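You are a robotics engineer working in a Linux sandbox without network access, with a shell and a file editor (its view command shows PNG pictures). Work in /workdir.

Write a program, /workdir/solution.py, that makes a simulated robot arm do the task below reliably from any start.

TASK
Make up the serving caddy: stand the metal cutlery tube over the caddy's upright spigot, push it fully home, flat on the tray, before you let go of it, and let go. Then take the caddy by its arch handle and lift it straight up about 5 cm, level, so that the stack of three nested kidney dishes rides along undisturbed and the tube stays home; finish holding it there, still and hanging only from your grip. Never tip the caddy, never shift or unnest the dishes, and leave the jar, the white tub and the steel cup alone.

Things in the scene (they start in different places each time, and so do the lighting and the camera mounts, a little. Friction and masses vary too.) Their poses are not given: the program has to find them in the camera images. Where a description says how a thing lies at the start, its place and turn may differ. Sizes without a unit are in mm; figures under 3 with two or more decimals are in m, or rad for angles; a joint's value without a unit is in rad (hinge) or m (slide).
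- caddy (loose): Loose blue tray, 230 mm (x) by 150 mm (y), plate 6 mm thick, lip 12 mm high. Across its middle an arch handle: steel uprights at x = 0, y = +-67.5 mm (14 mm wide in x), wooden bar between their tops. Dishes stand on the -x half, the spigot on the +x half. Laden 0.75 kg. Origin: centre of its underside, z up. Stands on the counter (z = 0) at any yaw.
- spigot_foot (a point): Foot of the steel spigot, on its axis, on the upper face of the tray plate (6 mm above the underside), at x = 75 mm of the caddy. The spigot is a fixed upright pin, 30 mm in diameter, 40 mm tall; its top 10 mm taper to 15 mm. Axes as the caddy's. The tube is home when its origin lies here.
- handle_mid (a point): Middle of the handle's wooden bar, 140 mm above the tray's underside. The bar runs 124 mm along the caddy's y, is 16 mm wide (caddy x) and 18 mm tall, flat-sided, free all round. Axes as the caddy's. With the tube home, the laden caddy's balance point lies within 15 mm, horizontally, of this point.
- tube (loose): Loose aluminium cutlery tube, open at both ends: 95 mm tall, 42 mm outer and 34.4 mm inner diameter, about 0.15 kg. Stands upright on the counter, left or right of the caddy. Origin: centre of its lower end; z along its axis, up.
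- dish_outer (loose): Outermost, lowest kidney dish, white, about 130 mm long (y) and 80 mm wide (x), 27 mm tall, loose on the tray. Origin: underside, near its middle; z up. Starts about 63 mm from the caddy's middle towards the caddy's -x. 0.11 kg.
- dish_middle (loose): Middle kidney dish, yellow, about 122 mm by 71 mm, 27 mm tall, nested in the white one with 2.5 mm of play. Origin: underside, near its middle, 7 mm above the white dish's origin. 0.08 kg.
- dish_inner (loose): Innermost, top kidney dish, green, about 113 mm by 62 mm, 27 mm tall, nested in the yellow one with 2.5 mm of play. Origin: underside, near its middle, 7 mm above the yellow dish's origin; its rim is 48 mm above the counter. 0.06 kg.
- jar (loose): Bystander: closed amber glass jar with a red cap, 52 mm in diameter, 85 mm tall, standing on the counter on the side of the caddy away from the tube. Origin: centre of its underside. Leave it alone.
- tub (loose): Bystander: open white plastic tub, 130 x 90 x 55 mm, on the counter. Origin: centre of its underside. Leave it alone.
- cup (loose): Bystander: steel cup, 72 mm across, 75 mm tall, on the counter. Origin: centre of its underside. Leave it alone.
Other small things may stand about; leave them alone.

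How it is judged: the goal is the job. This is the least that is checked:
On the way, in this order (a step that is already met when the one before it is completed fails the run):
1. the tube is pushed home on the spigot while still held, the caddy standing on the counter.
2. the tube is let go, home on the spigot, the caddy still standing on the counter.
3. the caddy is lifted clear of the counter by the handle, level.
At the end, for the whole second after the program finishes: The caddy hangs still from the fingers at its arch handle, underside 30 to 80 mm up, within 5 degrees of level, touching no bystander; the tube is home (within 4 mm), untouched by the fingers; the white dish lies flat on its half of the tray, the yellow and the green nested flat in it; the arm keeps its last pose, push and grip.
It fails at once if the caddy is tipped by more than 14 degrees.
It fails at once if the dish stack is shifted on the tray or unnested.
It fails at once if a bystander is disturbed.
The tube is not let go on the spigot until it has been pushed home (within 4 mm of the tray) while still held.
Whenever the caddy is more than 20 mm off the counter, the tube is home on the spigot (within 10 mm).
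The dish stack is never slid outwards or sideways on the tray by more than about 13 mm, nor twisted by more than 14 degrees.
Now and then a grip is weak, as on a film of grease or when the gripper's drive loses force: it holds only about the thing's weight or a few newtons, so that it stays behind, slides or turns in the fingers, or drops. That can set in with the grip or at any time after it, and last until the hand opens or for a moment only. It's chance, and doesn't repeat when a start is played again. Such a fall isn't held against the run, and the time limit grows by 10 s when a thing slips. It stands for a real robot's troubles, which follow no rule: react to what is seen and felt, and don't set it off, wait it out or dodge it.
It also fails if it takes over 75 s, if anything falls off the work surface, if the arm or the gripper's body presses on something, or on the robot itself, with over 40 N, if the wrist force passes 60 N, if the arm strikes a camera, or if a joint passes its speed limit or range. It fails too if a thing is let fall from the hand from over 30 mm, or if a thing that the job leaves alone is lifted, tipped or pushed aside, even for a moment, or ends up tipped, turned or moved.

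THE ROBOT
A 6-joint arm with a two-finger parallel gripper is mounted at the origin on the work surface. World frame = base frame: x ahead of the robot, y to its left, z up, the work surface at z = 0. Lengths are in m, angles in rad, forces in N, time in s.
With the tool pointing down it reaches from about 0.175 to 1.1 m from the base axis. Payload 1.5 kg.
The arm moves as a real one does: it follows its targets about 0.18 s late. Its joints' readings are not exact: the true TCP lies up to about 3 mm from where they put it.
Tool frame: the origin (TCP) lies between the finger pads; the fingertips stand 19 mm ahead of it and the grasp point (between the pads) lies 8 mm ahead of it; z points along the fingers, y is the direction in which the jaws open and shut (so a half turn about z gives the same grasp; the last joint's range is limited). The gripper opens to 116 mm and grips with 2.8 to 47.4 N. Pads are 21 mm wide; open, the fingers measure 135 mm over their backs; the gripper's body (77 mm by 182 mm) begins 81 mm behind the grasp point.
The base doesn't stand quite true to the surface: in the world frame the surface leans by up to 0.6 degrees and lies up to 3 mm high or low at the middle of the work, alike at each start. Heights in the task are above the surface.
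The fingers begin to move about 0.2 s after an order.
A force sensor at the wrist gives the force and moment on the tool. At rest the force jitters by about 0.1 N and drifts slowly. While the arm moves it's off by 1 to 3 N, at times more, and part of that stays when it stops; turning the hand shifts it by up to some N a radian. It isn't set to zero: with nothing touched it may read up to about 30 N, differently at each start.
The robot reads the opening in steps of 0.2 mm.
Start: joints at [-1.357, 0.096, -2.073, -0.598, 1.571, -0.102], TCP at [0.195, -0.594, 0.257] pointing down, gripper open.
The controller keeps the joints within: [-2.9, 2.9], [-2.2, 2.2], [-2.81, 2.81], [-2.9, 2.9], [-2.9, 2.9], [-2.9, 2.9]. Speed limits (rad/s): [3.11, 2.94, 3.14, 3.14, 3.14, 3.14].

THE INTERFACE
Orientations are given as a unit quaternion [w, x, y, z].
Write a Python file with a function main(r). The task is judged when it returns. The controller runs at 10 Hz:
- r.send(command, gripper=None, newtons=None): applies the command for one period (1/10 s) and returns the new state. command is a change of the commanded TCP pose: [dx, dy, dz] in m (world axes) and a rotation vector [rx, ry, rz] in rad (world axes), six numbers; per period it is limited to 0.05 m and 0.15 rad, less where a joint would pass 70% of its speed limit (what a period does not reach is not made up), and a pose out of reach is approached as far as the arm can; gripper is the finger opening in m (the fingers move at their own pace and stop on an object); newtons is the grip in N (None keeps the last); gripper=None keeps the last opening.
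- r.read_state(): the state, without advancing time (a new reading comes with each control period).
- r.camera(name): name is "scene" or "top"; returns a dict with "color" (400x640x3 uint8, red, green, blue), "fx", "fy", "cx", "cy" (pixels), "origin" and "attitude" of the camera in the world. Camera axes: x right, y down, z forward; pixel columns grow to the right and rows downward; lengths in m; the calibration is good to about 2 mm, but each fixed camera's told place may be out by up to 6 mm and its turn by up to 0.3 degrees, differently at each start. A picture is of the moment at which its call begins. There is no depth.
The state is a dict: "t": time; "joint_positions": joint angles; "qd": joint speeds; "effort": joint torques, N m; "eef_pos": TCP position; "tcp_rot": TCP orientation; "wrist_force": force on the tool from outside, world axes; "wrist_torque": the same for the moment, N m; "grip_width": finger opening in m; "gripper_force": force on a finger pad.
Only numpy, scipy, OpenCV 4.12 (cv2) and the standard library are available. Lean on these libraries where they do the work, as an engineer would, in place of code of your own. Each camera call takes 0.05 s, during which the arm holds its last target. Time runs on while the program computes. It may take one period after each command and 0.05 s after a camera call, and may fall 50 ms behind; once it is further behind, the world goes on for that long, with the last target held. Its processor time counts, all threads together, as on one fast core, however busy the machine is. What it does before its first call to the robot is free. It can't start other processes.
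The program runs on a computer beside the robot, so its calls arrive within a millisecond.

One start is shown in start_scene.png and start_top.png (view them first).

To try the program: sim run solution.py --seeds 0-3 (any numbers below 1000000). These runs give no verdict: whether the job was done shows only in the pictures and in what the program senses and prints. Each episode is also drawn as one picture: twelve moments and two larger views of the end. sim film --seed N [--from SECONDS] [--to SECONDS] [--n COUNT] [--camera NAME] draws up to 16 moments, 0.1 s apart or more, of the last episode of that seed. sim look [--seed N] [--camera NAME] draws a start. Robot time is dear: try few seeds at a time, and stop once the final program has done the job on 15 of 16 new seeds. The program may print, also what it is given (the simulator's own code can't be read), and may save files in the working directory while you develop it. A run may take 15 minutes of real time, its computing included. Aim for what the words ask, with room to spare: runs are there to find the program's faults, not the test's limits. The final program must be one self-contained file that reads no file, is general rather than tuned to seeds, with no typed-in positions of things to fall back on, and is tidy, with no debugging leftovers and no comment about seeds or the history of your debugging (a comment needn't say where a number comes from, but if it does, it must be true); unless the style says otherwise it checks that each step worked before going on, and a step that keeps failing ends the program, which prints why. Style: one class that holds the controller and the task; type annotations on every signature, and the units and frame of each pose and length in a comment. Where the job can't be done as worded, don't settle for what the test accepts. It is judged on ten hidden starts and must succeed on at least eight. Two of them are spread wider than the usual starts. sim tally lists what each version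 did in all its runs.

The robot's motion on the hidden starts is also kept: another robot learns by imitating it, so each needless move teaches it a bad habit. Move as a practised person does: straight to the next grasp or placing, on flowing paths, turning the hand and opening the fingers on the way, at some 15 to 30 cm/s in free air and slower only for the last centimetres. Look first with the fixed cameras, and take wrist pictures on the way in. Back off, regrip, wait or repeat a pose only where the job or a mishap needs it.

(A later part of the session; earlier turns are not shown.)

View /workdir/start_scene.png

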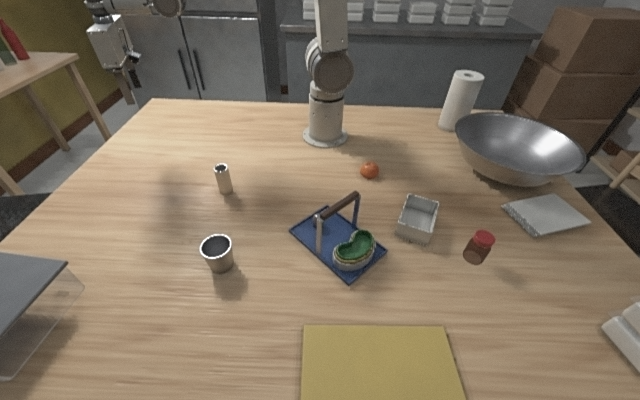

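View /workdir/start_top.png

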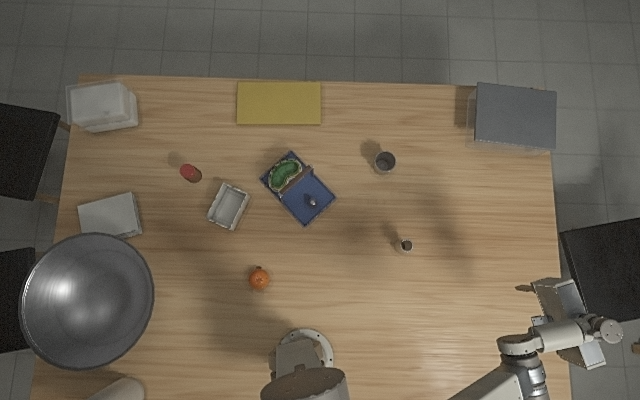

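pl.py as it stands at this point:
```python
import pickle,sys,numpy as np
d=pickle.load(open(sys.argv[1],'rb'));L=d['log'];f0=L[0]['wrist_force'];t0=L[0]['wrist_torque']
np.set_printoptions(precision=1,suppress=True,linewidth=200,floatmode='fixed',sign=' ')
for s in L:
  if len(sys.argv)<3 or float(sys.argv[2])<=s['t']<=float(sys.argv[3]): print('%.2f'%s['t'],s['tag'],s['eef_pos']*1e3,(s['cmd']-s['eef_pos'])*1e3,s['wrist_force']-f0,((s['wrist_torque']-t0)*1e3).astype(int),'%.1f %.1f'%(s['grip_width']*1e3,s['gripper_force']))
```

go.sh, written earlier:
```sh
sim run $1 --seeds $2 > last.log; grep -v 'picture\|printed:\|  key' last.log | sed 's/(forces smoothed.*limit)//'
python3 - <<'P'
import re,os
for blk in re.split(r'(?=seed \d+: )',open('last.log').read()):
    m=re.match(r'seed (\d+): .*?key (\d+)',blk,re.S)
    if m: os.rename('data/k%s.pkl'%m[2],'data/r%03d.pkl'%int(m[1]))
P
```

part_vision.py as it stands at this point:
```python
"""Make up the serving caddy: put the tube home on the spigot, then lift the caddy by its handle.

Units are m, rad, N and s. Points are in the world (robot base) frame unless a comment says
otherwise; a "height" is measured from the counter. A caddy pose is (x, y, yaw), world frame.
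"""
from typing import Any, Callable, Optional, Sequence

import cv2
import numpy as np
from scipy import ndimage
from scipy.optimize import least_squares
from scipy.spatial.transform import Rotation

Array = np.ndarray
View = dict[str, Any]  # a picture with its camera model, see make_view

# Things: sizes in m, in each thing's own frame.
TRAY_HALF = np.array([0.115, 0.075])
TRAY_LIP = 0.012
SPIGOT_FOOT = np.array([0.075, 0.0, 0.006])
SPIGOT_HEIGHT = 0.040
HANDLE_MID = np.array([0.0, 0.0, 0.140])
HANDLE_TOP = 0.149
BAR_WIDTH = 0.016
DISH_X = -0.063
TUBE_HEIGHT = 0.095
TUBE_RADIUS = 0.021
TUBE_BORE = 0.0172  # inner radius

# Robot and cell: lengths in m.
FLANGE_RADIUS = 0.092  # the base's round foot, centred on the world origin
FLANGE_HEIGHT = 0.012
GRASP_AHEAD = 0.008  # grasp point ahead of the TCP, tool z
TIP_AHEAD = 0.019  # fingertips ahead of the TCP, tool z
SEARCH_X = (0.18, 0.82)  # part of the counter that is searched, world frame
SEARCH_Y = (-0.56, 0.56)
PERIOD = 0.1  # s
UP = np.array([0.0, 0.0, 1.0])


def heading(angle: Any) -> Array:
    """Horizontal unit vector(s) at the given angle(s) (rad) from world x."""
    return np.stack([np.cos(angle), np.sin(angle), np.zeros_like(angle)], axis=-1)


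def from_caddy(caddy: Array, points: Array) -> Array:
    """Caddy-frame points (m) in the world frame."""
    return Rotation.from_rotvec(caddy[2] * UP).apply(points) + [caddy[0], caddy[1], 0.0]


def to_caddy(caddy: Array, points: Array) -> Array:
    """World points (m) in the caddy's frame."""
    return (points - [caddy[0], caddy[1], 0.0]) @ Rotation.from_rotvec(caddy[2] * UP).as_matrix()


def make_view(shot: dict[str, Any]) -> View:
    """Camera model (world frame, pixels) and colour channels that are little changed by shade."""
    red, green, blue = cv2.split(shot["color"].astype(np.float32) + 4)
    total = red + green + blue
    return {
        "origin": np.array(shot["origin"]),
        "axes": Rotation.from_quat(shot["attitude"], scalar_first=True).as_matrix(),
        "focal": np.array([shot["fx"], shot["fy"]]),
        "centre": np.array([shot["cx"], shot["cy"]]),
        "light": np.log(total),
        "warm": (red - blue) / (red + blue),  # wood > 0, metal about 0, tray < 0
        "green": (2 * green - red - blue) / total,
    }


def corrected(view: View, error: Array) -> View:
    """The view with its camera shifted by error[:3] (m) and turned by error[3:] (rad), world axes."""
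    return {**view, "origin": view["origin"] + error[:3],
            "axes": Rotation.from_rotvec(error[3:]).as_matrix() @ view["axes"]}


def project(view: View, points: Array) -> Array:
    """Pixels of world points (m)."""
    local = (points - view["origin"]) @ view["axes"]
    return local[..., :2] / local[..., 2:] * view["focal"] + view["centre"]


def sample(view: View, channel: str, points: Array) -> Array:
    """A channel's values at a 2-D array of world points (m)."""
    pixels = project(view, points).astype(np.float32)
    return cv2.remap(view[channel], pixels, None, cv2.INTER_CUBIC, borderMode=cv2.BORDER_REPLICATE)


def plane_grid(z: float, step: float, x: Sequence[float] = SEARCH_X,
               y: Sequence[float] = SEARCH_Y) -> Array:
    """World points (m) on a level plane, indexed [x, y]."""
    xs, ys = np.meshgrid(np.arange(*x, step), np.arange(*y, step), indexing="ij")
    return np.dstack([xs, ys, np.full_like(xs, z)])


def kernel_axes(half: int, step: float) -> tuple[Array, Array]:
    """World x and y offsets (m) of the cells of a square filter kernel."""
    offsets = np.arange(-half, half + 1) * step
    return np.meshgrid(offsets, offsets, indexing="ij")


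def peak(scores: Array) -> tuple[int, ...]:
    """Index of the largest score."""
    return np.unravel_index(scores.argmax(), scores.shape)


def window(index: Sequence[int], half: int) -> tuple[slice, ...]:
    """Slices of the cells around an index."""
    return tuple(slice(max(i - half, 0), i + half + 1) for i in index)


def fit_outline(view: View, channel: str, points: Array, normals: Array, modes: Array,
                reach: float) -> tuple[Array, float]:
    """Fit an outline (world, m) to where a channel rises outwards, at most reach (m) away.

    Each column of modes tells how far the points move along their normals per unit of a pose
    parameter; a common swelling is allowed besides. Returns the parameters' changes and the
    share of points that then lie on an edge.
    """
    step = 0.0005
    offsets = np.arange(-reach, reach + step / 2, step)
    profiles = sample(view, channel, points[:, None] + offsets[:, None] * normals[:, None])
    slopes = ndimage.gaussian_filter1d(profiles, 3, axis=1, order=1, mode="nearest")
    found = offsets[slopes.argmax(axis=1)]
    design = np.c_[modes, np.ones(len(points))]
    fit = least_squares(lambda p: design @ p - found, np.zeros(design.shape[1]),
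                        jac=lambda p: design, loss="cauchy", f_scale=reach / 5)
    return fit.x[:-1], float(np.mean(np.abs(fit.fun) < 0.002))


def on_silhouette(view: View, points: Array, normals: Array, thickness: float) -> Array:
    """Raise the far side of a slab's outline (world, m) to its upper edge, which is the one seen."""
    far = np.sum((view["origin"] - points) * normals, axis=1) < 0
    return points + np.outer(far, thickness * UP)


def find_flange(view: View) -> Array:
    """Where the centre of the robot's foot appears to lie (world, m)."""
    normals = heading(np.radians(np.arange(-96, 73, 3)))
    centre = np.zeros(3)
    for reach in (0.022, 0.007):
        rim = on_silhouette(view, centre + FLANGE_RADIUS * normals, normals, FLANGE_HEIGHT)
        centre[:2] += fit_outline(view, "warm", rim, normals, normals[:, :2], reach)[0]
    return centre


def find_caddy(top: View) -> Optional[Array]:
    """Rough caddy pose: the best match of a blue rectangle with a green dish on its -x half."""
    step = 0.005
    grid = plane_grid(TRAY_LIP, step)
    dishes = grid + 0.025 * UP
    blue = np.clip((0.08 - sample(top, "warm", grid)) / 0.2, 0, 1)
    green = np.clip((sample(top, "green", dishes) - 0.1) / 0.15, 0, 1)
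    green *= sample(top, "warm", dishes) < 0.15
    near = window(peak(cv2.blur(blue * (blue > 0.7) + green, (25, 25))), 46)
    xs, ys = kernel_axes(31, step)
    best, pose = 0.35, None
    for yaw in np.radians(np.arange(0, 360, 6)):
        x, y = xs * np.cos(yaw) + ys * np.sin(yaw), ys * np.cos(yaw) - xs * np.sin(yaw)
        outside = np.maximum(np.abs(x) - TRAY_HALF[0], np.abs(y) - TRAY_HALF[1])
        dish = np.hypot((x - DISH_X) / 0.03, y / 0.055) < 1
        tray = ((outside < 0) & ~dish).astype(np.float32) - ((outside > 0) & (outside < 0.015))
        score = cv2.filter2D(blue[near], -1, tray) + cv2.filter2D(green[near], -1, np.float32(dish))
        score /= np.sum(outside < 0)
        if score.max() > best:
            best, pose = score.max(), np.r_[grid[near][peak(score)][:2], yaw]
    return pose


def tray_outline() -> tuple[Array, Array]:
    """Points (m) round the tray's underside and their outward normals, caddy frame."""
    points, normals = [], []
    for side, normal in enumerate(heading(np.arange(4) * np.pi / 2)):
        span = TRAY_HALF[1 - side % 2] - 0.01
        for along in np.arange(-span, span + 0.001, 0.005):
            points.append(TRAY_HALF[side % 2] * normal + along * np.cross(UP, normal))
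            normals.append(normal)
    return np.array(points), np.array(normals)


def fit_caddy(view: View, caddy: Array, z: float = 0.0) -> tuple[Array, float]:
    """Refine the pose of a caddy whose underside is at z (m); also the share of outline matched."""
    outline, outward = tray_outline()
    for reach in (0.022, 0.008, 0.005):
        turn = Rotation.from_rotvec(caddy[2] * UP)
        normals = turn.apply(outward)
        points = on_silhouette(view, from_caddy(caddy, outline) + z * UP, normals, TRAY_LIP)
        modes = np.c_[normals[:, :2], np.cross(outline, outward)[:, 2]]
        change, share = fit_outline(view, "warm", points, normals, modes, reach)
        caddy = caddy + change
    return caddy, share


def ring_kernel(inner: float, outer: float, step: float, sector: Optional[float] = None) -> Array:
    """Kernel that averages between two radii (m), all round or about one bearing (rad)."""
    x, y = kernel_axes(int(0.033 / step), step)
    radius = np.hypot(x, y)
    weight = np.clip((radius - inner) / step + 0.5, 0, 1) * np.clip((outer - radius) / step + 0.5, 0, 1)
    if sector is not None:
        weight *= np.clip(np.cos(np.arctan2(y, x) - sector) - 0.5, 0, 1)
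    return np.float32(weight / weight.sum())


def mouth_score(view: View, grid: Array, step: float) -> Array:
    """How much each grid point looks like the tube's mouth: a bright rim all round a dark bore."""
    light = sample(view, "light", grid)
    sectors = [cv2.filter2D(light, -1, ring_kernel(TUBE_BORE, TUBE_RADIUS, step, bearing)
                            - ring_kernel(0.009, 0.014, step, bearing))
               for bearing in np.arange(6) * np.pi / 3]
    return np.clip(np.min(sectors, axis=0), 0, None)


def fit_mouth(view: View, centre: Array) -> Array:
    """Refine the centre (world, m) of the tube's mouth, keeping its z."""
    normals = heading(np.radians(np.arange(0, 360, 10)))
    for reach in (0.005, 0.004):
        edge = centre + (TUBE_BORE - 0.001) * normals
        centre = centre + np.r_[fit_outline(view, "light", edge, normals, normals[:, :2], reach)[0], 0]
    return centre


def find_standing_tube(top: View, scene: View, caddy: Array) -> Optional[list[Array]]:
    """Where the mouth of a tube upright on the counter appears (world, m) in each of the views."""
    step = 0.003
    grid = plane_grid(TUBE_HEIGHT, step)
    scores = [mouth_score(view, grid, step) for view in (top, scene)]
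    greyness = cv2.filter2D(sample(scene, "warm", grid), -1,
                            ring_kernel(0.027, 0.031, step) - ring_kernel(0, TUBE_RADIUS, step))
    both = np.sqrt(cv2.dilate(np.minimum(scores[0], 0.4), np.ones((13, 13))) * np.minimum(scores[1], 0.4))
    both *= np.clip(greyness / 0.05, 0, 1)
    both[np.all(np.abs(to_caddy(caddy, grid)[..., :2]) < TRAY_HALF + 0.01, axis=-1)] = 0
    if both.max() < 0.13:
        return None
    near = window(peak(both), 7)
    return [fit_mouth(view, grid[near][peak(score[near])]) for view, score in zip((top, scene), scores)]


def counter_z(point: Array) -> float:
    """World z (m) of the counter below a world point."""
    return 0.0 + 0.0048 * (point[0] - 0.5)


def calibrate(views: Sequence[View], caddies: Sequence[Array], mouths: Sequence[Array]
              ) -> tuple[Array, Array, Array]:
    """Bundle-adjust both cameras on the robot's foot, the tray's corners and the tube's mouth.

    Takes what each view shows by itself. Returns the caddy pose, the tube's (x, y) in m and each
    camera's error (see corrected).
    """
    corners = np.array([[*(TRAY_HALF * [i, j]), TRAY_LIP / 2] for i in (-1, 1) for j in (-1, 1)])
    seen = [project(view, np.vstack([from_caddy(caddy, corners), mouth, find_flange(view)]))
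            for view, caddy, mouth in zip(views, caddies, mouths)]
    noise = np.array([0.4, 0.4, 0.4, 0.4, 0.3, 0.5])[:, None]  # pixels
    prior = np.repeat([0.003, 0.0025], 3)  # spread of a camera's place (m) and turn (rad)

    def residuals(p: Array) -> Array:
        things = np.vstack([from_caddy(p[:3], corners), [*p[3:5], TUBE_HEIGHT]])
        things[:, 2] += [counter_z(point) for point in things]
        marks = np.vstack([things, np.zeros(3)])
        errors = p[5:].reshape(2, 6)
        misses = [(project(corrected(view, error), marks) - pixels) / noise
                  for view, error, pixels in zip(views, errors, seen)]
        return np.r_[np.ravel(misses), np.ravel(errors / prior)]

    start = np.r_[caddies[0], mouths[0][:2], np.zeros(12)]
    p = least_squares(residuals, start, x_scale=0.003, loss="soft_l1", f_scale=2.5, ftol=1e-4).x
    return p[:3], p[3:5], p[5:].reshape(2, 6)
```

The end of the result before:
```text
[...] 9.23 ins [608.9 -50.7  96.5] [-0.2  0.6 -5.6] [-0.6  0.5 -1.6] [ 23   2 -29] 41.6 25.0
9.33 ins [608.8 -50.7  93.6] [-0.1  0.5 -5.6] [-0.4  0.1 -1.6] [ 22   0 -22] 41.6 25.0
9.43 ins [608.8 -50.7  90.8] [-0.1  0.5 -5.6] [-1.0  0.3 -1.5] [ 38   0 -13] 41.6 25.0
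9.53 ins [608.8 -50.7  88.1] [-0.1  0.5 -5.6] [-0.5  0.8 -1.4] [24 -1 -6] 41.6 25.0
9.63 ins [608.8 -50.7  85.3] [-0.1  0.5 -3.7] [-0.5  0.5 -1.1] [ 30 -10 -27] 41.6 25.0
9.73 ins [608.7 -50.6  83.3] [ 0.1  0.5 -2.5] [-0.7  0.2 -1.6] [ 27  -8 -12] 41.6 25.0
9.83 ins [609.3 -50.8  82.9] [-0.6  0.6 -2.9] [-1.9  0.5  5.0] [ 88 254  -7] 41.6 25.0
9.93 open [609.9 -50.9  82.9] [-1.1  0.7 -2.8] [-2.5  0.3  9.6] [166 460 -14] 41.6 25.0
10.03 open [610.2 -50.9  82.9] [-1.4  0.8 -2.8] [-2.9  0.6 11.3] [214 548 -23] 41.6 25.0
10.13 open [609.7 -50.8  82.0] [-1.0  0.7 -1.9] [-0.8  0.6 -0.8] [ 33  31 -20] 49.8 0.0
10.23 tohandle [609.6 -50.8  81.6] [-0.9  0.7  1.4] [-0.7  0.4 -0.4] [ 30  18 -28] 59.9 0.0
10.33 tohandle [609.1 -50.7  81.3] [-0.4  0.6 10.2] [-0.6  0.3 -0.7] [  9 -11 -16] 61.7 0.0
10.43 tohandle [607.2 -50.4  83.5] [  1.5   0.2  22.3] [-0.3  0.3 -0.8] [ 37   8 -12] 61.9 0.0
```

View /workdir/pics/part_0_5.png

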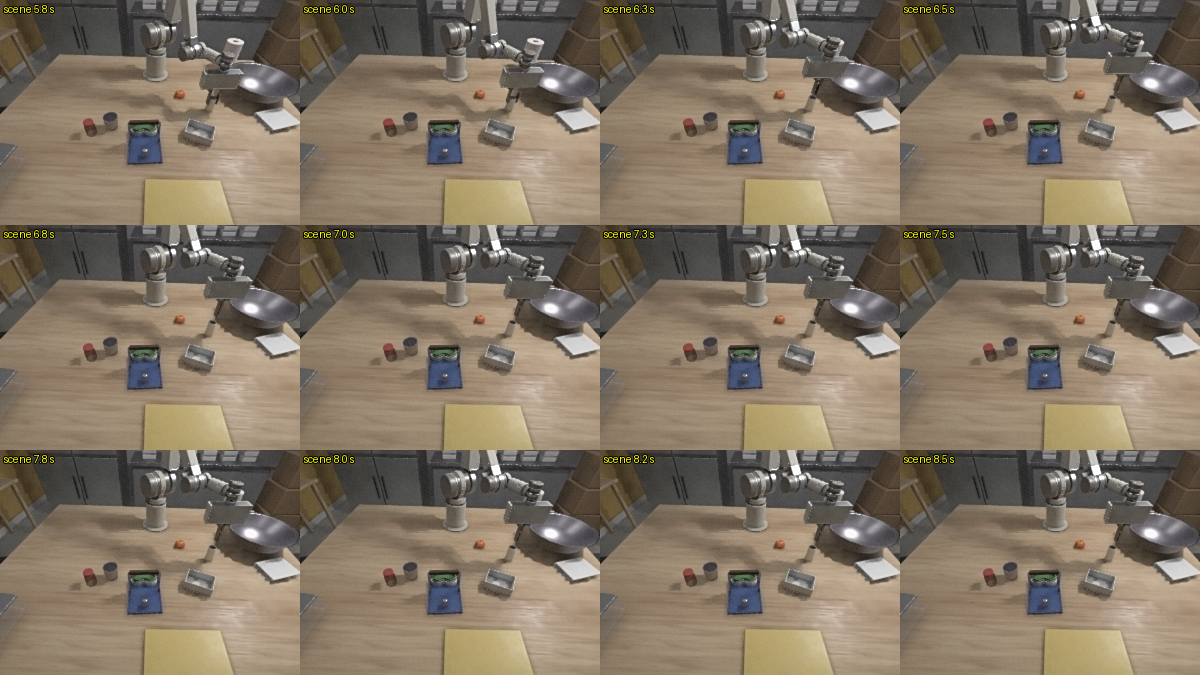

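```bash
cd /workdir; python3 - <<'E'
s=open('part_vision.py').read()
s=s.replace('''PERIOD = 0.1  # s
UP = np.array([0.0, 0.0, 1.0])
''','''COUNTER_SLOPE = 0.005  # rise of the counter per unit of world x; it is at z = 0 at x = 0.5
PERIOD = 0.1  # s
UP = np.array([0.0, 0.0, 1.0])
SENSOR_TO_TUBE_END = 0.26  # lever from the wrist sensor to the held tube's lower end

# Motion.
FREE_SPEED = 0.29  # m/s
CARRY_SPEED = 0.24  # m/s
LIFT_SPEED = 0.07  # m/s, with the caddy
TOUCH_SPEED = 0.03  # m/s, where contact is expected
ACCELERATION = 0.6  # m/s^2
TURN_RATE = 1.35  # rad/s
TRAVEL_Z = 0.195  # m, TCP z at which the fingertips clear the handle
TUBE_GRASP_HEIGHT = 0.073  # m, TCP above the tube's lower end
TUBE_OPENING = 0.072  # m
RELEASE_OPENING = 0.062  # m, also that for taking the handle
TUBE_GRIP = 25.0  # N
FULL_GRIP = 47.0  # N
LIFT = 0.054  # m
TRIES = 4
''')
s=s.replace("return 0.0 + 0.0048 * (point[0] - 0.5)","return COUNTER_SLOPE * (point[0] - 0.5)")
s=s.replace('''def counter_z(point''','''def find_mouth_near(scene: View, foot: Array) -> Optional[Array]:
    """Lower end (world, m) of an upright tube standing close to foot, if the view shows one."""
    step, span = 0.003, np.array([-0.054, 0.055])
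    grid = plane_grid(foot[2] + TUBE_HEIGHT, step, foot[0] + span, foot[1] + span)
    score = mouth_score(scene, grid, step) * (np.linalg.norm((grid - foot)[..., :2], axis=-1) < 0.018)
    bore = cv2.filter2D(sample(scene, "warm", grid), -1, ring_kernel(0, 0.012, step))
    score *= np.abs(bore) < 0.1
    return fit_mouth(scene, grid[peak(score)]) - TUBE_HEIGHT * UP if score.max() > 0.1 else None


def fit_hanging_caddy(scene: View, caddy: Array, z: float) -> tuple[float, float, float]:
    """Fit a caddy that hangs by its handle, upright over its pose, its underside near z (m).

    Returns the underside's z (m), the tilt (rad) and the share of the outline matched.
    """
    outline, outward = tray_outline()
    turn = Rotation.from_rotvec(caddy[2] * UP)
    normals, tilt = turn.apply(outward), np.zeros(3)
    for reach in (0.022, 0.01, 0.005):
        arms = Rotation.from_rotvec(tilt).apply(turn.apply(outline - HANDLE_MID))
        points = on_silhouette(scene, at_z(caddy, z) + HANDLE_MID + arms, normals, TRAY_LIP)
        rays = points - scene["origin"]
        seen = normals - np.outer(np.sum(rays * normals, axis=1) / rays[:, 2], UP)
        modes = np.c_[seen[:, 2], np.cross(arms, seen)[:, :2]]
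        change, share = fit_outline(scene, "warm", points, normals, modes, reach)
        z, tilt = z + change[0], tilt + np.r_[change[1:], 0]
    return z, float(np.linalg.norm(tilt)), share


def counter_z(point''')
open('part_vision.py','w').write(s)
E
cat > part_task.py <<'E'
class CaddyTask:
    """The arm's controller and the task. A step that keeps failing raises RuntimeError."""

    def __init__(self, robot: Any) -> None:
        self.robot = robot
        self.state = robot.read_state()
        self.position = np.array(self.state["eef_pos"])  # commanded TCP, world, m
        self.rotation = Rotation.from_quat(self.state["tcp_rot"], scalar_first=True)  # commanded, world
        self.lookout = (self.position, self.rotation)  # TCP pose that leaves both cameras' views free
        self.opening: Optional[float] = None  # commanded, m
        self.grip = TUBE_GRIP  # commanded, N
        self.wrenches: list[Array] = []  # wrist force (N) and moment (N m) so far, world axes
        self.camera_errors = {"top": np.zeros(6), "scene": np.zeros(6)}  # see corrected
        self.first_views: list[View] = []  # top and scene, before anything was moved
        self.caddy = np.zeros(3)  # caddy pose
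        self.tube = np.zeros(3)  # lower end of the tube where it last stood, world, m
        self.held = TUBE_GRASP_HEIGHT  # TCP above the held tube's lower end, m

    # Controller

    def step(self, position: Optional[Array] = None, rotation: Optional[Rotation] = None) -> None:
        """Command a TCP pose (world, m) for one period; by default the last one."""
        position = self.position if position is None else position
        rotation = self.rotation if rotation is None else rotation
        command = np.r_[position - self.position, (rotation * self.rotation.inv()).as_rotvec()]
        self.state = self.robot.send(command, gripper=self.opening, newtons=self.grip)
        self.position, self.rotation = position, rotation
        self.wrenches.append(np.r_[self.state["wrist_force"], self.state["wrist_torque"]])

    def wait(self, periods: int) -> None:
        """Hold the pose."""
        for _ in range(periods):
            self.step()

    def glide(self, points: Sequence[Array], rotation: Optional[Rotation] = None,
              speed: float = FREE_SPEED, radius: float = 0.05, end_speed: float = 0.0,
              straight: Sequence[float] = (0.0, 0.0),
              stop: Optional[Callable[[], bool]] = None) -> bool:
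        """Move the TCP past points (world, m) on a rounded path, turning to rotation on the way.

        The hand does not turn on the first and last straight (m) of the path. Returns False if
        stop ended the move early.
        """
        path = rounded_path([self.position, *points], radius)
        first = self.rotation
        turn = ((first if rotation is None else rotation) * first.inv()).as_rotvec()
        along = np.r_[0, np.cumsum(np.linalg.norm(np.diff(path, axis=0), axis=1))]
        if along[-1] < 0.001:
            return True
        share = np.clip((along - straight[0]) / max(along[-1] - sum(straight), 0.001), 0, 1)
        share = share * share * (3 - 2 * share)
        index = np.arange(len(path))
        for i in time_path(path, share * np.linalg.norm(turn), speed, end_speed):
            self.step(np.array([np.interp(i, index, axis) for axis in path.T]),
                      Rotation.from_rotvec(turn * np.interp(i, index, share)) * first)
            if stop is not None and stop():
                return False
        return True

    def halt(self) -> None:
        """Stop rising or sinking at once: take back what the lagging arm has not yet done."""
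        lead = np.clip(self.position[2] - self.state["eef_pos"][2], -0.03, 0.03)
        self.step(self.position - lead * UP)

    def wrench(self, periods: int) -> Array:
        """Median wrist force (N) and moment (N m) of the last periods, world axes."""
        return np.median(self.wrenches[-periods:], axis=0)

    def close_on(self, width: float, grip: float) -> bool:
        """Shut the fingers with grip (N); True if they stop on a thing of that width (m)."""
        self.opening, self.grip = 0.0, grip
        for _ in range(12):
            before = self.state["grip_width"]
            self.step()
            if self.state["gripper_force"] > 0.5 and abs(before - self.state["grip_width"]) < 0.0015:
                break
        return self.holds(width)

    def open_past(self, width: float, opening: float) -> None:
        """Open the fingers towards opening (m) until they are clear of a thing of that width (m)."""
        self.opening = opening
        for _ in range(12):
            self.step()
            if self.state["grip_width"] > width + 0.007:
                return
        raise RuntimeError("the fingers do not open")

    def holds(self, width: float) -> bool:
        """Whether the fingers still rest on a thing of that width (m)."""
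        return abs(self.state["grip_width"] - width) < 0.004

    def grip_is_weak(self) -> bool:
        """Whether the pads press much less than they were told to."""
        return self.state["gripper_force"] < 0.6 * self.grip

    def set_down(self, width: float, z: float, free: Array, speed: float) -> bool:
        """Lower the thing held (width in m) to TCP z (m), or until it stands, and let go.

        free is the wrench with the hand empty. Returns False if the thing left the fingers first.
        """
        def landed() -> bool:
            return not self.holds(width) or self.wrench(1)[2] - free[2] > 4

        if self.holds(width):
            if self.glide([at_z(self.position, z)], speed=speed, stop=landed):
                self.step()
            else:
                self.halt()
        kept = self.holds(width)
        self.open_past(width + (0 if kept else 0.015), max(RELEASE_OPENING, width + 0.03))
        return kept

    def yaw(self) -> float:
        """Commanded yaw (rad) of tool x, world frame."""
        x_axis = self.rotation.as_matrix()[:, 0]
        return float(np.arctan2(x_axis[1], x_axis[0]))

    def nearest_yaw(self, yaw: float, *places: Array) -> float:
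        """Of yaw (rad) and its half turns, the nearest that the wrist can take at all places."""
        options = [y for y in yaw + np.pi * np.arange(-3, 4) if all(wrist_allows(y, p) for p in places)]
        return min(options, key=lambda y: abs(y - self.yaw()))

    # Looking

    def view(self, name: str) -> View:
        """A new picture from a fixed camera, with the camera's pose corrected."""
        return corrected(make_view(self.robot.camera(name)), self.camera_errors[name])

    def survey(self) -> None:
        """Find the caddy and the tube, and correct the cameras' poses."""
        for _ in range(TRIES):
            views = [self.view(name) for name in self.camera_errors]
            rough = find_caddy(views[0])
            if rough is None:
                continue
            caddies, shares = zip(*(fit_caddy(view, rough) for view in views))
            mouths = find_standing_tube(*views, caddies[0])
            if mouths is not None and min(shares) > 0.5:
                break
        else:
            raise RuntimeError("the caddy and the upright tube are not both to be seen")
        self.caddy, tube, errors = calibrate(views, caddies, mouths)
        self.tube = at_z(tube, counter_z(tube))
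        self.camera_errors = dict(zip(self.camera_errors, errors))
        self.first_views = [corrected(view, error) for view, error in zip(views, errors)]

    def follow_caddy(self, view: View) -> None:
        """Take over the standing caddy's pose from a view if it has been pushed."""
        caddy, share = fit_caddy(view, self.caddy, counter_z(self.caddy))
        moved = np.linalg.norm((caddy - self.caddy) * [1, 1, TRAY_HALF[0]])
        if share > 0.5 and moved > 0.004:
            self.caddy = caddy

    def on_caddy(self, point: Array) -> Array:
        """World position (m) of a point of the caddy as it stands on the counter."""
        place = from_caddy(self.caddy, point)
        return place + counter_z(place) * UP

    def tube_is_on_spigot(self) -> bool:
        """Whether the tube was last seen standing on the spigot."""
        return bool(np.linalg.norm(self.tube - self.on_caddy(SPIGOT_FOOT)) < 0.02)

    def find_tube_again(self) -> None:
        """Find the tube after it left the hand, and stand it up if it has fallen over."""
        self.opening = TUBE_OPENING
        for _ in range(TRIES):
            above = at_z(self.position, max(self.position[2], TRAVEL_Z))
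            self.glide([above])
            self.wait(3)
            scene = self.view("scene")
            self.follow_caddy(scene)
            for foot in (self.tube, self.on_caddy(SPIGOT_FOOT)):
                found = find_mouth_near(scene, foot)
                if found is not None:
                    self.tube = found
                    return
            self.glide([self.lookout[0]], self.lookout[1])
            self.wait(3)
            views = [self.view(name) for name in self.camera_errors]
            self.follow_caddy(views[0])
            found = find_mouth_near(views[0], self.on_caddy(SPIGOT_FOOT))
            if found is not None:
                self.tube = found
                return
            mouths = find_standing_tube(*views, self.caddy)
            if mouths is not None:
                self.tube = at_z(mouths[0], counter_z(mouths[0]))
                return
            self.stand_tube_up(views)
        raise RuntimeError("the fallen tube cannot be stood up again")

    def stand_tube_up(self, views: Sequence[View]) -> None:
        raise RuntimeError("lying")

    # The tube

    def clutter(self) -> Callable[[Array], Array]:
        """Horizontal distance (m) of world points from the things about the tube."""
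        return clutter_distance(self.first_views[0], self.tube)

    def tube_grasp_yaw(self) -> float:
        """Yaw (rad) for taking the tube: that for the spigot, or the nearest with room for the hand."""
        for_spigot = self.nearest_yaw(self.caddy[2], self.tube, self.on_caddy(SPIGOT_FOOT))
        if self.tube_is_on_spigot():
            return for_spigot
        clutter = self.clutter()
        # Outlines in the tool frame, m.
        fingers = np.array([[x, y, 0] for x in (-0.011, 0.011) for y in (-0.046, -0.036, 0.036, 0.046)])
        body = np.array([[x, y, 0] for x in (-0.039, 0, 0.039) for y in np.linspace(-0.091, 0.091, 9)])

        def cost(yaw: float) -> float:
            hand = pointing_down(yaw)
            gap = min(clutter(self.tube + hand.apply(fingers)).min(),
                      handle_distance(self.caddy, self.tube + hand.apply(body)).min() - BAR_WIDTH / 2)
            return abs(yaw - for_spigot) + 300 * max(0.02 - gap, 0)

        options = for_spigot + np.radians(np.arange(-170, 171, 10))
        return min((yaw for yaw in options if wrist_allows(yaw, self.tube)), key=cost)

    def carry_route(self) -> list[Array]:
        """TCP points (world, m) from above the tube's place to above the spigot, round the handle."""
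        foot = self.on_caddy(SPIGOT_FOOT)
        side = np.copysign(0.14, to_caddy(self.caddy, self.tube)[1])
        round_handle = from_caddy(self.caddy, np.array([[-0.06, side, 0], [0.06, side, 0]]))
        for first in (2, 1, 0):
            route = [self.tube, *round_handle[first:], foot]
            track = rounded_path([at_z(point, 0) for point in route], 0.05)
            if handle_distance(self.caddy, track).min() > 0.055:
                break
        beside = np.any(np.abs(to_caddy(self.caddy, track)[:, :2]) > TRAY_HALF + 0.05, axis=1)
        headroom = 0.075 if np.any(self.clutter()(track[beside]) < 0.035) else 0.04
        return [at_z(point, foot[2] + SPIGOT_HEIGHT + headroom + self.held) for point in route]

    def take_tube(self) -> bool:
        """Reach for the standing tube and grip it."""
        grasp = self.tube + TUBE_GRASP_HEIGHT * UP
        self.opening = TUBE_OPENING
        distance = np.linalg.norm((grasp - self.position)[:2])
        if distance < 0.02 and self.position[2] < grasp[2] + 0.05:
            self.glide([grasp], speed=0.1)
        else:
            self.glide([at_z(grasp, TRAVEL_Z), grasp], pointing_down(self.tube_grasp_yaw()),
                       radius=0.07, straight=(0, 0.08))
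        gripped = self.close_on(2 * TUBE_RADIUS, TUBE_GRIP)
        self.held = self.state["eef_pos"][2] - self.tube[2]
        return gripped

    def carry_tube(self, route: Sequence[Array]) -> bool:
        """Bring the tube's end just above the spigot's tip; False if it does not get there."""
        foot = self.on_caddy(SPIGOT_FOOT)

        def mishap() -> bool:
            if self.grip_is_weak():
                if np.linalg.norm((self.position - self.tube)[:2]) < 0.015:
                    return True
                self.grip = FULL_GRIP
            bumped = np.linalg.norm((self.wrench(1) - self.wrench(5))[:3]) > 5
            lifted = self.state["eef_pos"][2] - self.held - self.tube[2] > 0.03
            return not self.holds(2 * TUBE_RADIUS) or (bumped and lifted)

        yaw = self.nearest_yaw(self.caddy[2], foot)
        if self.glide([*route, foot + (self.held + SPIGOT_HEIGHT + 0.004) * UP], pointing_down(yaw),
                      CARRY_SPEED, end_speed=TOUCH_SPEED, straight=(0.05, 0.04), stop=mishap):
            return True
        self.halt()
        return False

    def push_home(self) -> bool:
        """Feel the tube down the spigot, giving way sideways; True if it is pressed on the tray."""
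        home_z = self.on_caddy(SPIGOT_FOOT)[2] + self.held  # TCP z, m
        free = self.wrench(5)
        resisted_from = None  # gap (m) at which the present resistance began
        for _ in range(70):
            gap = self.state["eef_pos"][2] - home_z
            load = self.wrench(1) - free
            resisted = load[2] > 2
            resisted_from = (gap if resisted_from is None else resisted_from) if resisted else None
            if not self.holds(2 * TUBE_RADIUS):
                return False
            if gap < 0.008 and load[2] > 5 or gap < -0.007:
                return load[2] > 1
            slides_in_fingers = resisted and resisted_from > 0.026 and resisted_from - gap > 0.014
            if load[2] > 10 or slides_in_fingers:
                return False
            sideways = np.cross(UP, load[3:]) / SENSOR_TO_TUBE_END  # N; the moment is the finer gauge
            size = np.linalg.norm(sideways)
            give = sideways / max(size, 1e-6) * np.clip((size - 0.4) * 0.0005, 0, 0.0007) * (gap > 0.004)
            speed = 0.009 if resisted or self.position[2] - home_z < 0.004 else TOUCH_SPEED
            self.step(self.position + give - speed * PERIOD * UP)
        return False

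    def put_tube_back(self, route: Sequence[Array]) -> bool:
        """Stand the tube where it was taken; True if the open fingers are still about it."""
        def lost() -> bool:
            return not self.holds(2 * TUBE_RADIUS)

        away = np.linalg.norm((self.position - self.tube)[:2]) > 0.02
        if away and not lost():
            passed = int(np.argmin([np.linalg.norm((point - self.position)[:2]) for point in route]))
            back = route[:max(passed, 1)][::-1]
            self.glide([at_z(self.position, route[0][2]), *back, self.tube + (self.held + 0.04) * UP],
                       pointing_down(self.tube_grasp_yaw()), CARRY_SPEED, radius=0.03,
                       straight=(0.04, 0.01), stop=lost)
            self.wait(2)
        kept = self.set_down(2 * TUBE_RADIUS, self.tube[2] + self.held - 0.001, self.wrench(3),
                             TOUCH_SPEED if away else 0.05)
        return kept and not away

    def seat_tube(self) -> None:
        """Put the tube home on the spigot and let go."""
        for _ in range(TRIES):
            at_hand = False
            if self.take_tube():
                if self.tube_is_on_spigot():
                    self.wait(2)
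                    seated = self.push_home()
                else:
                    route = self.carry_route()
                    seated = self.carry_tube(route) and self.push_home()
                    at_hand = not seated and self.put_tube_back(route)
                if seated:
                    self.open_past(2 * TUBE_RADIUS, RELEASE_OPENING)
                    return
            print("The tube slipped or did not go home; taking it afresh.")
            if not at_hand:
                self.open_past(2 * TUBE_RADIUS, TUBE_OPENING)
                self.find_tube_again()
        raise RuntimeError("the tube could not be pushed home")

    # The caddy

    def raise_caddy(self, free: Array) -> bool:
        """Lift the gripped caddy; True if it hangs level at its height. free is the empty wrench."""
        start_z = self.state["eef_pos"][2]
        floor = counter_z(self.caddy)
        standing, share = fit_caddy(self.view("scene"), self.caddy, floor)
        standing = standing if share > 0.5 else self.caddy

        def slipping() -> bool:
            risen = self.state["eef_pos"][2] - start_z > 0.008
            weight = free[2] - min(wrench[2] for wrench in self.wrenches[-2:])
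            return self.grip_is_weak() or not self.holds(BAR_WIDTH) or (risen and weight < 4)

        if not self.glide([self.position + LIFT * UP], speed=LIFT_SPEED, stop=slipping):
            return False
        for _ in range(4):
            self.step()
            if slipping():
                return False
        z, tilt, share = fit_hanging_caddy(self.view("scene"), standing, floor + LIFT)
        print(f"The caddy hangs {(z - floor) * 1000:.0f} mm up, {np.degrees(tilt):.1f} degrees from level.", share)
        self.step()
        return not slipping() and share > 0.4 and z - floor > LIFT - 0.012 and tilt < np.radians(3.5)

    def lift_caddy(self) -> None:
        """Go from the tube to the handle, grip it and lift."""
        bar = self.on_caddy(HANDLE_MID) + 0.002 * UP
        yaw = self.nearest_yaw(self.caddy[2] + np.pi / 2, bar)
        self.glide([at_z(self.position, TRAVEL_Z), at_z(bar, TRAVEL_Z), bar], pointing_down(yaw),
                   radius=0.03, straight=(0.02, 0.03))
        for _ in range(TRIES):
            self.opening = 0.0
            self.wait(3)  # the fingers are on their way in, still clear of the bar
            free = self.wrench(3)
            if self.close_on(BAR_WIDTH, FULL_GRIP) and self.raise_caddy(free):
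                return
            print("The caddy does not hang firmly; setting it down to take it afresh.")
            self.halt()
            self.set_down(BAR_WIDTH, bar[2], free, 0.05)
            self.wait(2)
            self.follow_caddy(self.view("scene"))
            bar = self.on_caddy(HANDLE_MID) + 0.002 * UP
            self.glide([bar], pointing_down(self.nearest_yaw(self.caddy[2] + np.pi / 2, bar)), speed=0.1)
        raise RuntimeError("the caddy could not be lifted level")

    def run(self) -> None:
        """Do the task."""
        self.survey()
        self.seat_tube()
        self.lift_caddy()


def main(r: Any) -> None:
    """Entry point."""
    try:
        CaddyTask(r).run()
    except RuntimeError as reason:
        print(f"Stopped: {reason}.")
E
python3 - <<'E'
s=open('/workdir/part_plan.py').read()
s=s.replace('''def at_z(''','''def wrist_allows(yaw: float, place: Array) -> bool:
    """Whether the last joint is well within its range with the hand at yaw (rad) over a world point."""
    return bool(abs(np.arctan2(place[1], place[0]) - 0.12 - yaw) < 2.6)


def at_z(''')
open('/workdir/part_plan.py','w').write(s)
E
cat > f_drop.py <<'E'
def fault(s,tag,g,n):
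    t=s.task
    if not hasattr(s,'k'): s.k=0
    if s.k==0 and 'carry_tube' in tag:
        if np.linalg.norm((t.position-t.tube)[:2])>0.10: s.k=1
    if 0<s.k<4: s.k+=1; return 0.052,n
    return g,n
E
cat part_vision.py part_plan.py part_task.py harness.py f_drop.py > run3.py; bash go.sh run3.py 9,10,12,15,21,23
```

```text
seed 9: ran (22.31 s, 1.06 s of it while the program computed)
  peaks : {'wrist_N': 15.76, 'joint_speed': 0.41}
    The tube slipped or did not go home; taking it afresh.
    The caddy hangs 45 mm up, 2.6 degrees from level. 0.8357142857142857
seed 10: ran (15.17 s, 1.12 s of it while the program computed)
  peaks : {'wrist_N': 7.04, 'joint_speed': 0.27}
    The tube slipped or did not go home; taking it afresh.
    FAILED RuntimeError('lying')
seed 12: ran (14.91 s, 1.16 s of it while the program computed)
  peaks : {'wrist_N': 8.5, 'joint_speed': 0.31}
    The tube slipped or did not go home; taking it afresh.
    FAILED RuntimeError('lying')
seed 15: ran (14.37 s, 1.02 s of it while the program computed)
  peaks : {'wrist_N': 8.13, 'joint_speed': 0.28}
    The tube slipped or did not go home; taking it afresh.
    FAILED RuntimeError('lying')
seed 21: ran (43.24 s, 0.64 s of it while the program computed)
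  peaks : {'wrist_N': 6.8, 'joint_speed': 0.51}
    The tube slipped or did not go home; taking it afresh.
    The tube slipped or did not go home; taking it afresh.
    The tube slipped or did not go home; taking it afresh.
    The tube slipped or did not go home; taking it afresh.
    FAILED RuntimeError('the tube could not be pushed home')
seed 23: ran (46.22 s, 0.62 s of it while the program computed)
  peaks : {'wrist_N': 7.57, 'joint_speed': 0.27}
    The tube slipped or did not go home; taking it afresh.
    The tube slipped or did not go home; taking it afresh.
    The tube slipped or did not go home; taking it afresh.
    The tube slipped or did not go home; taking it afresh.
    FAILED RuntimeError('the tube could not be pushed home')
6 run
```

```bash
cd /workdir; cat > vl.py <<'E'
import pickle,sys,cv2,numpy as np
R=[]
for s in sys.argv[1:]:
    d=pickle.load(open('data/r%03d.pkl'%int(s),'rb'));P=d['pics']
    i=[k for k,p in enumerate(P) if p[1]=='top'][1]
    t=P[i][2]['color'][100:290,150:480];u=P[i+1][2]['color'][130:320,150:520]
    R.append(cv2.resize(np.hstack([t,u]),None,fx=2.2,fy=2.2,interpolation=cv2.INTER_CUBIC))
cv2.imwrite('m.png',np.vstack(R)[...,::-1])
E
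python3 vl.py 10 12 15 21 23; python3 pl.py data/r021.pkl | awk '{print $1,$2}' | uniq -f1; python3 pl.py data/r009.pkl | awk '{print $1,$2}' | uniq -f1
```

View /workdir/m.png

```text
0.84 take_tube/glide
3.24 take_tube/close_on
3.84 carry_tube/glide
5.24 carry_tube/halt
5.34 set_down/open_past
5.74 seat_tube/open_past
5.84 find_tube_again/glide
6.34 find_tube_again/wait
6.69 find_tube_again/glide
9.19 find_tube_again/wait
9.59 take_tube/glide
13.29 take_tube/close_on
14.49 seat_tube/open_past
15.19 find_tube_again/glide
16.09 find_tube_again/wait
16.44 find_tube_again/glide
19.64 find_tube_again/wait
20.04 take_tube/glide
23.74 take_tube/close_on
24.94 seat_tube/open_past
25.64 find_tube_again/glide
26.54 find_tube_again/wait
26.89 find_tube_again/glide
30.09 find_tube_again/wait
30.49 take_tube/glide
34.19 take_tube/close_on
35.39 seat_tube/open_past
36.09 find_tube_again/glide
36.99 find_tube_again/wait
37.34 find_tube_again/glide
40.54 find_tube_again/wait
40.94 [
1.07 take_tube/glide
3.17 take_tube/close_on
3.77 carry_tube/glide
5.17 carry_tube/halt
5.28 set_down/open_past
5.67 seat_tube/open_past
5.78 find_tube_again/glide
6.28 find_tube_again/wait
6.62 find_tube_again/glide
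8.82 find_tube_again/wait
9.41 take_tube/glide
12.01 take_tube/close_on
12.61 carry_tube/glide
14.71 seat_tube/push_home
16.61 seat_tube/open_past
16.91 lift_caddy/glide
18.91 lift_caddy/wait
19.21 lift_caddy/close_on
19.66 raise_caddy/glide
20.56 lift_caddy/raise_caddy
```

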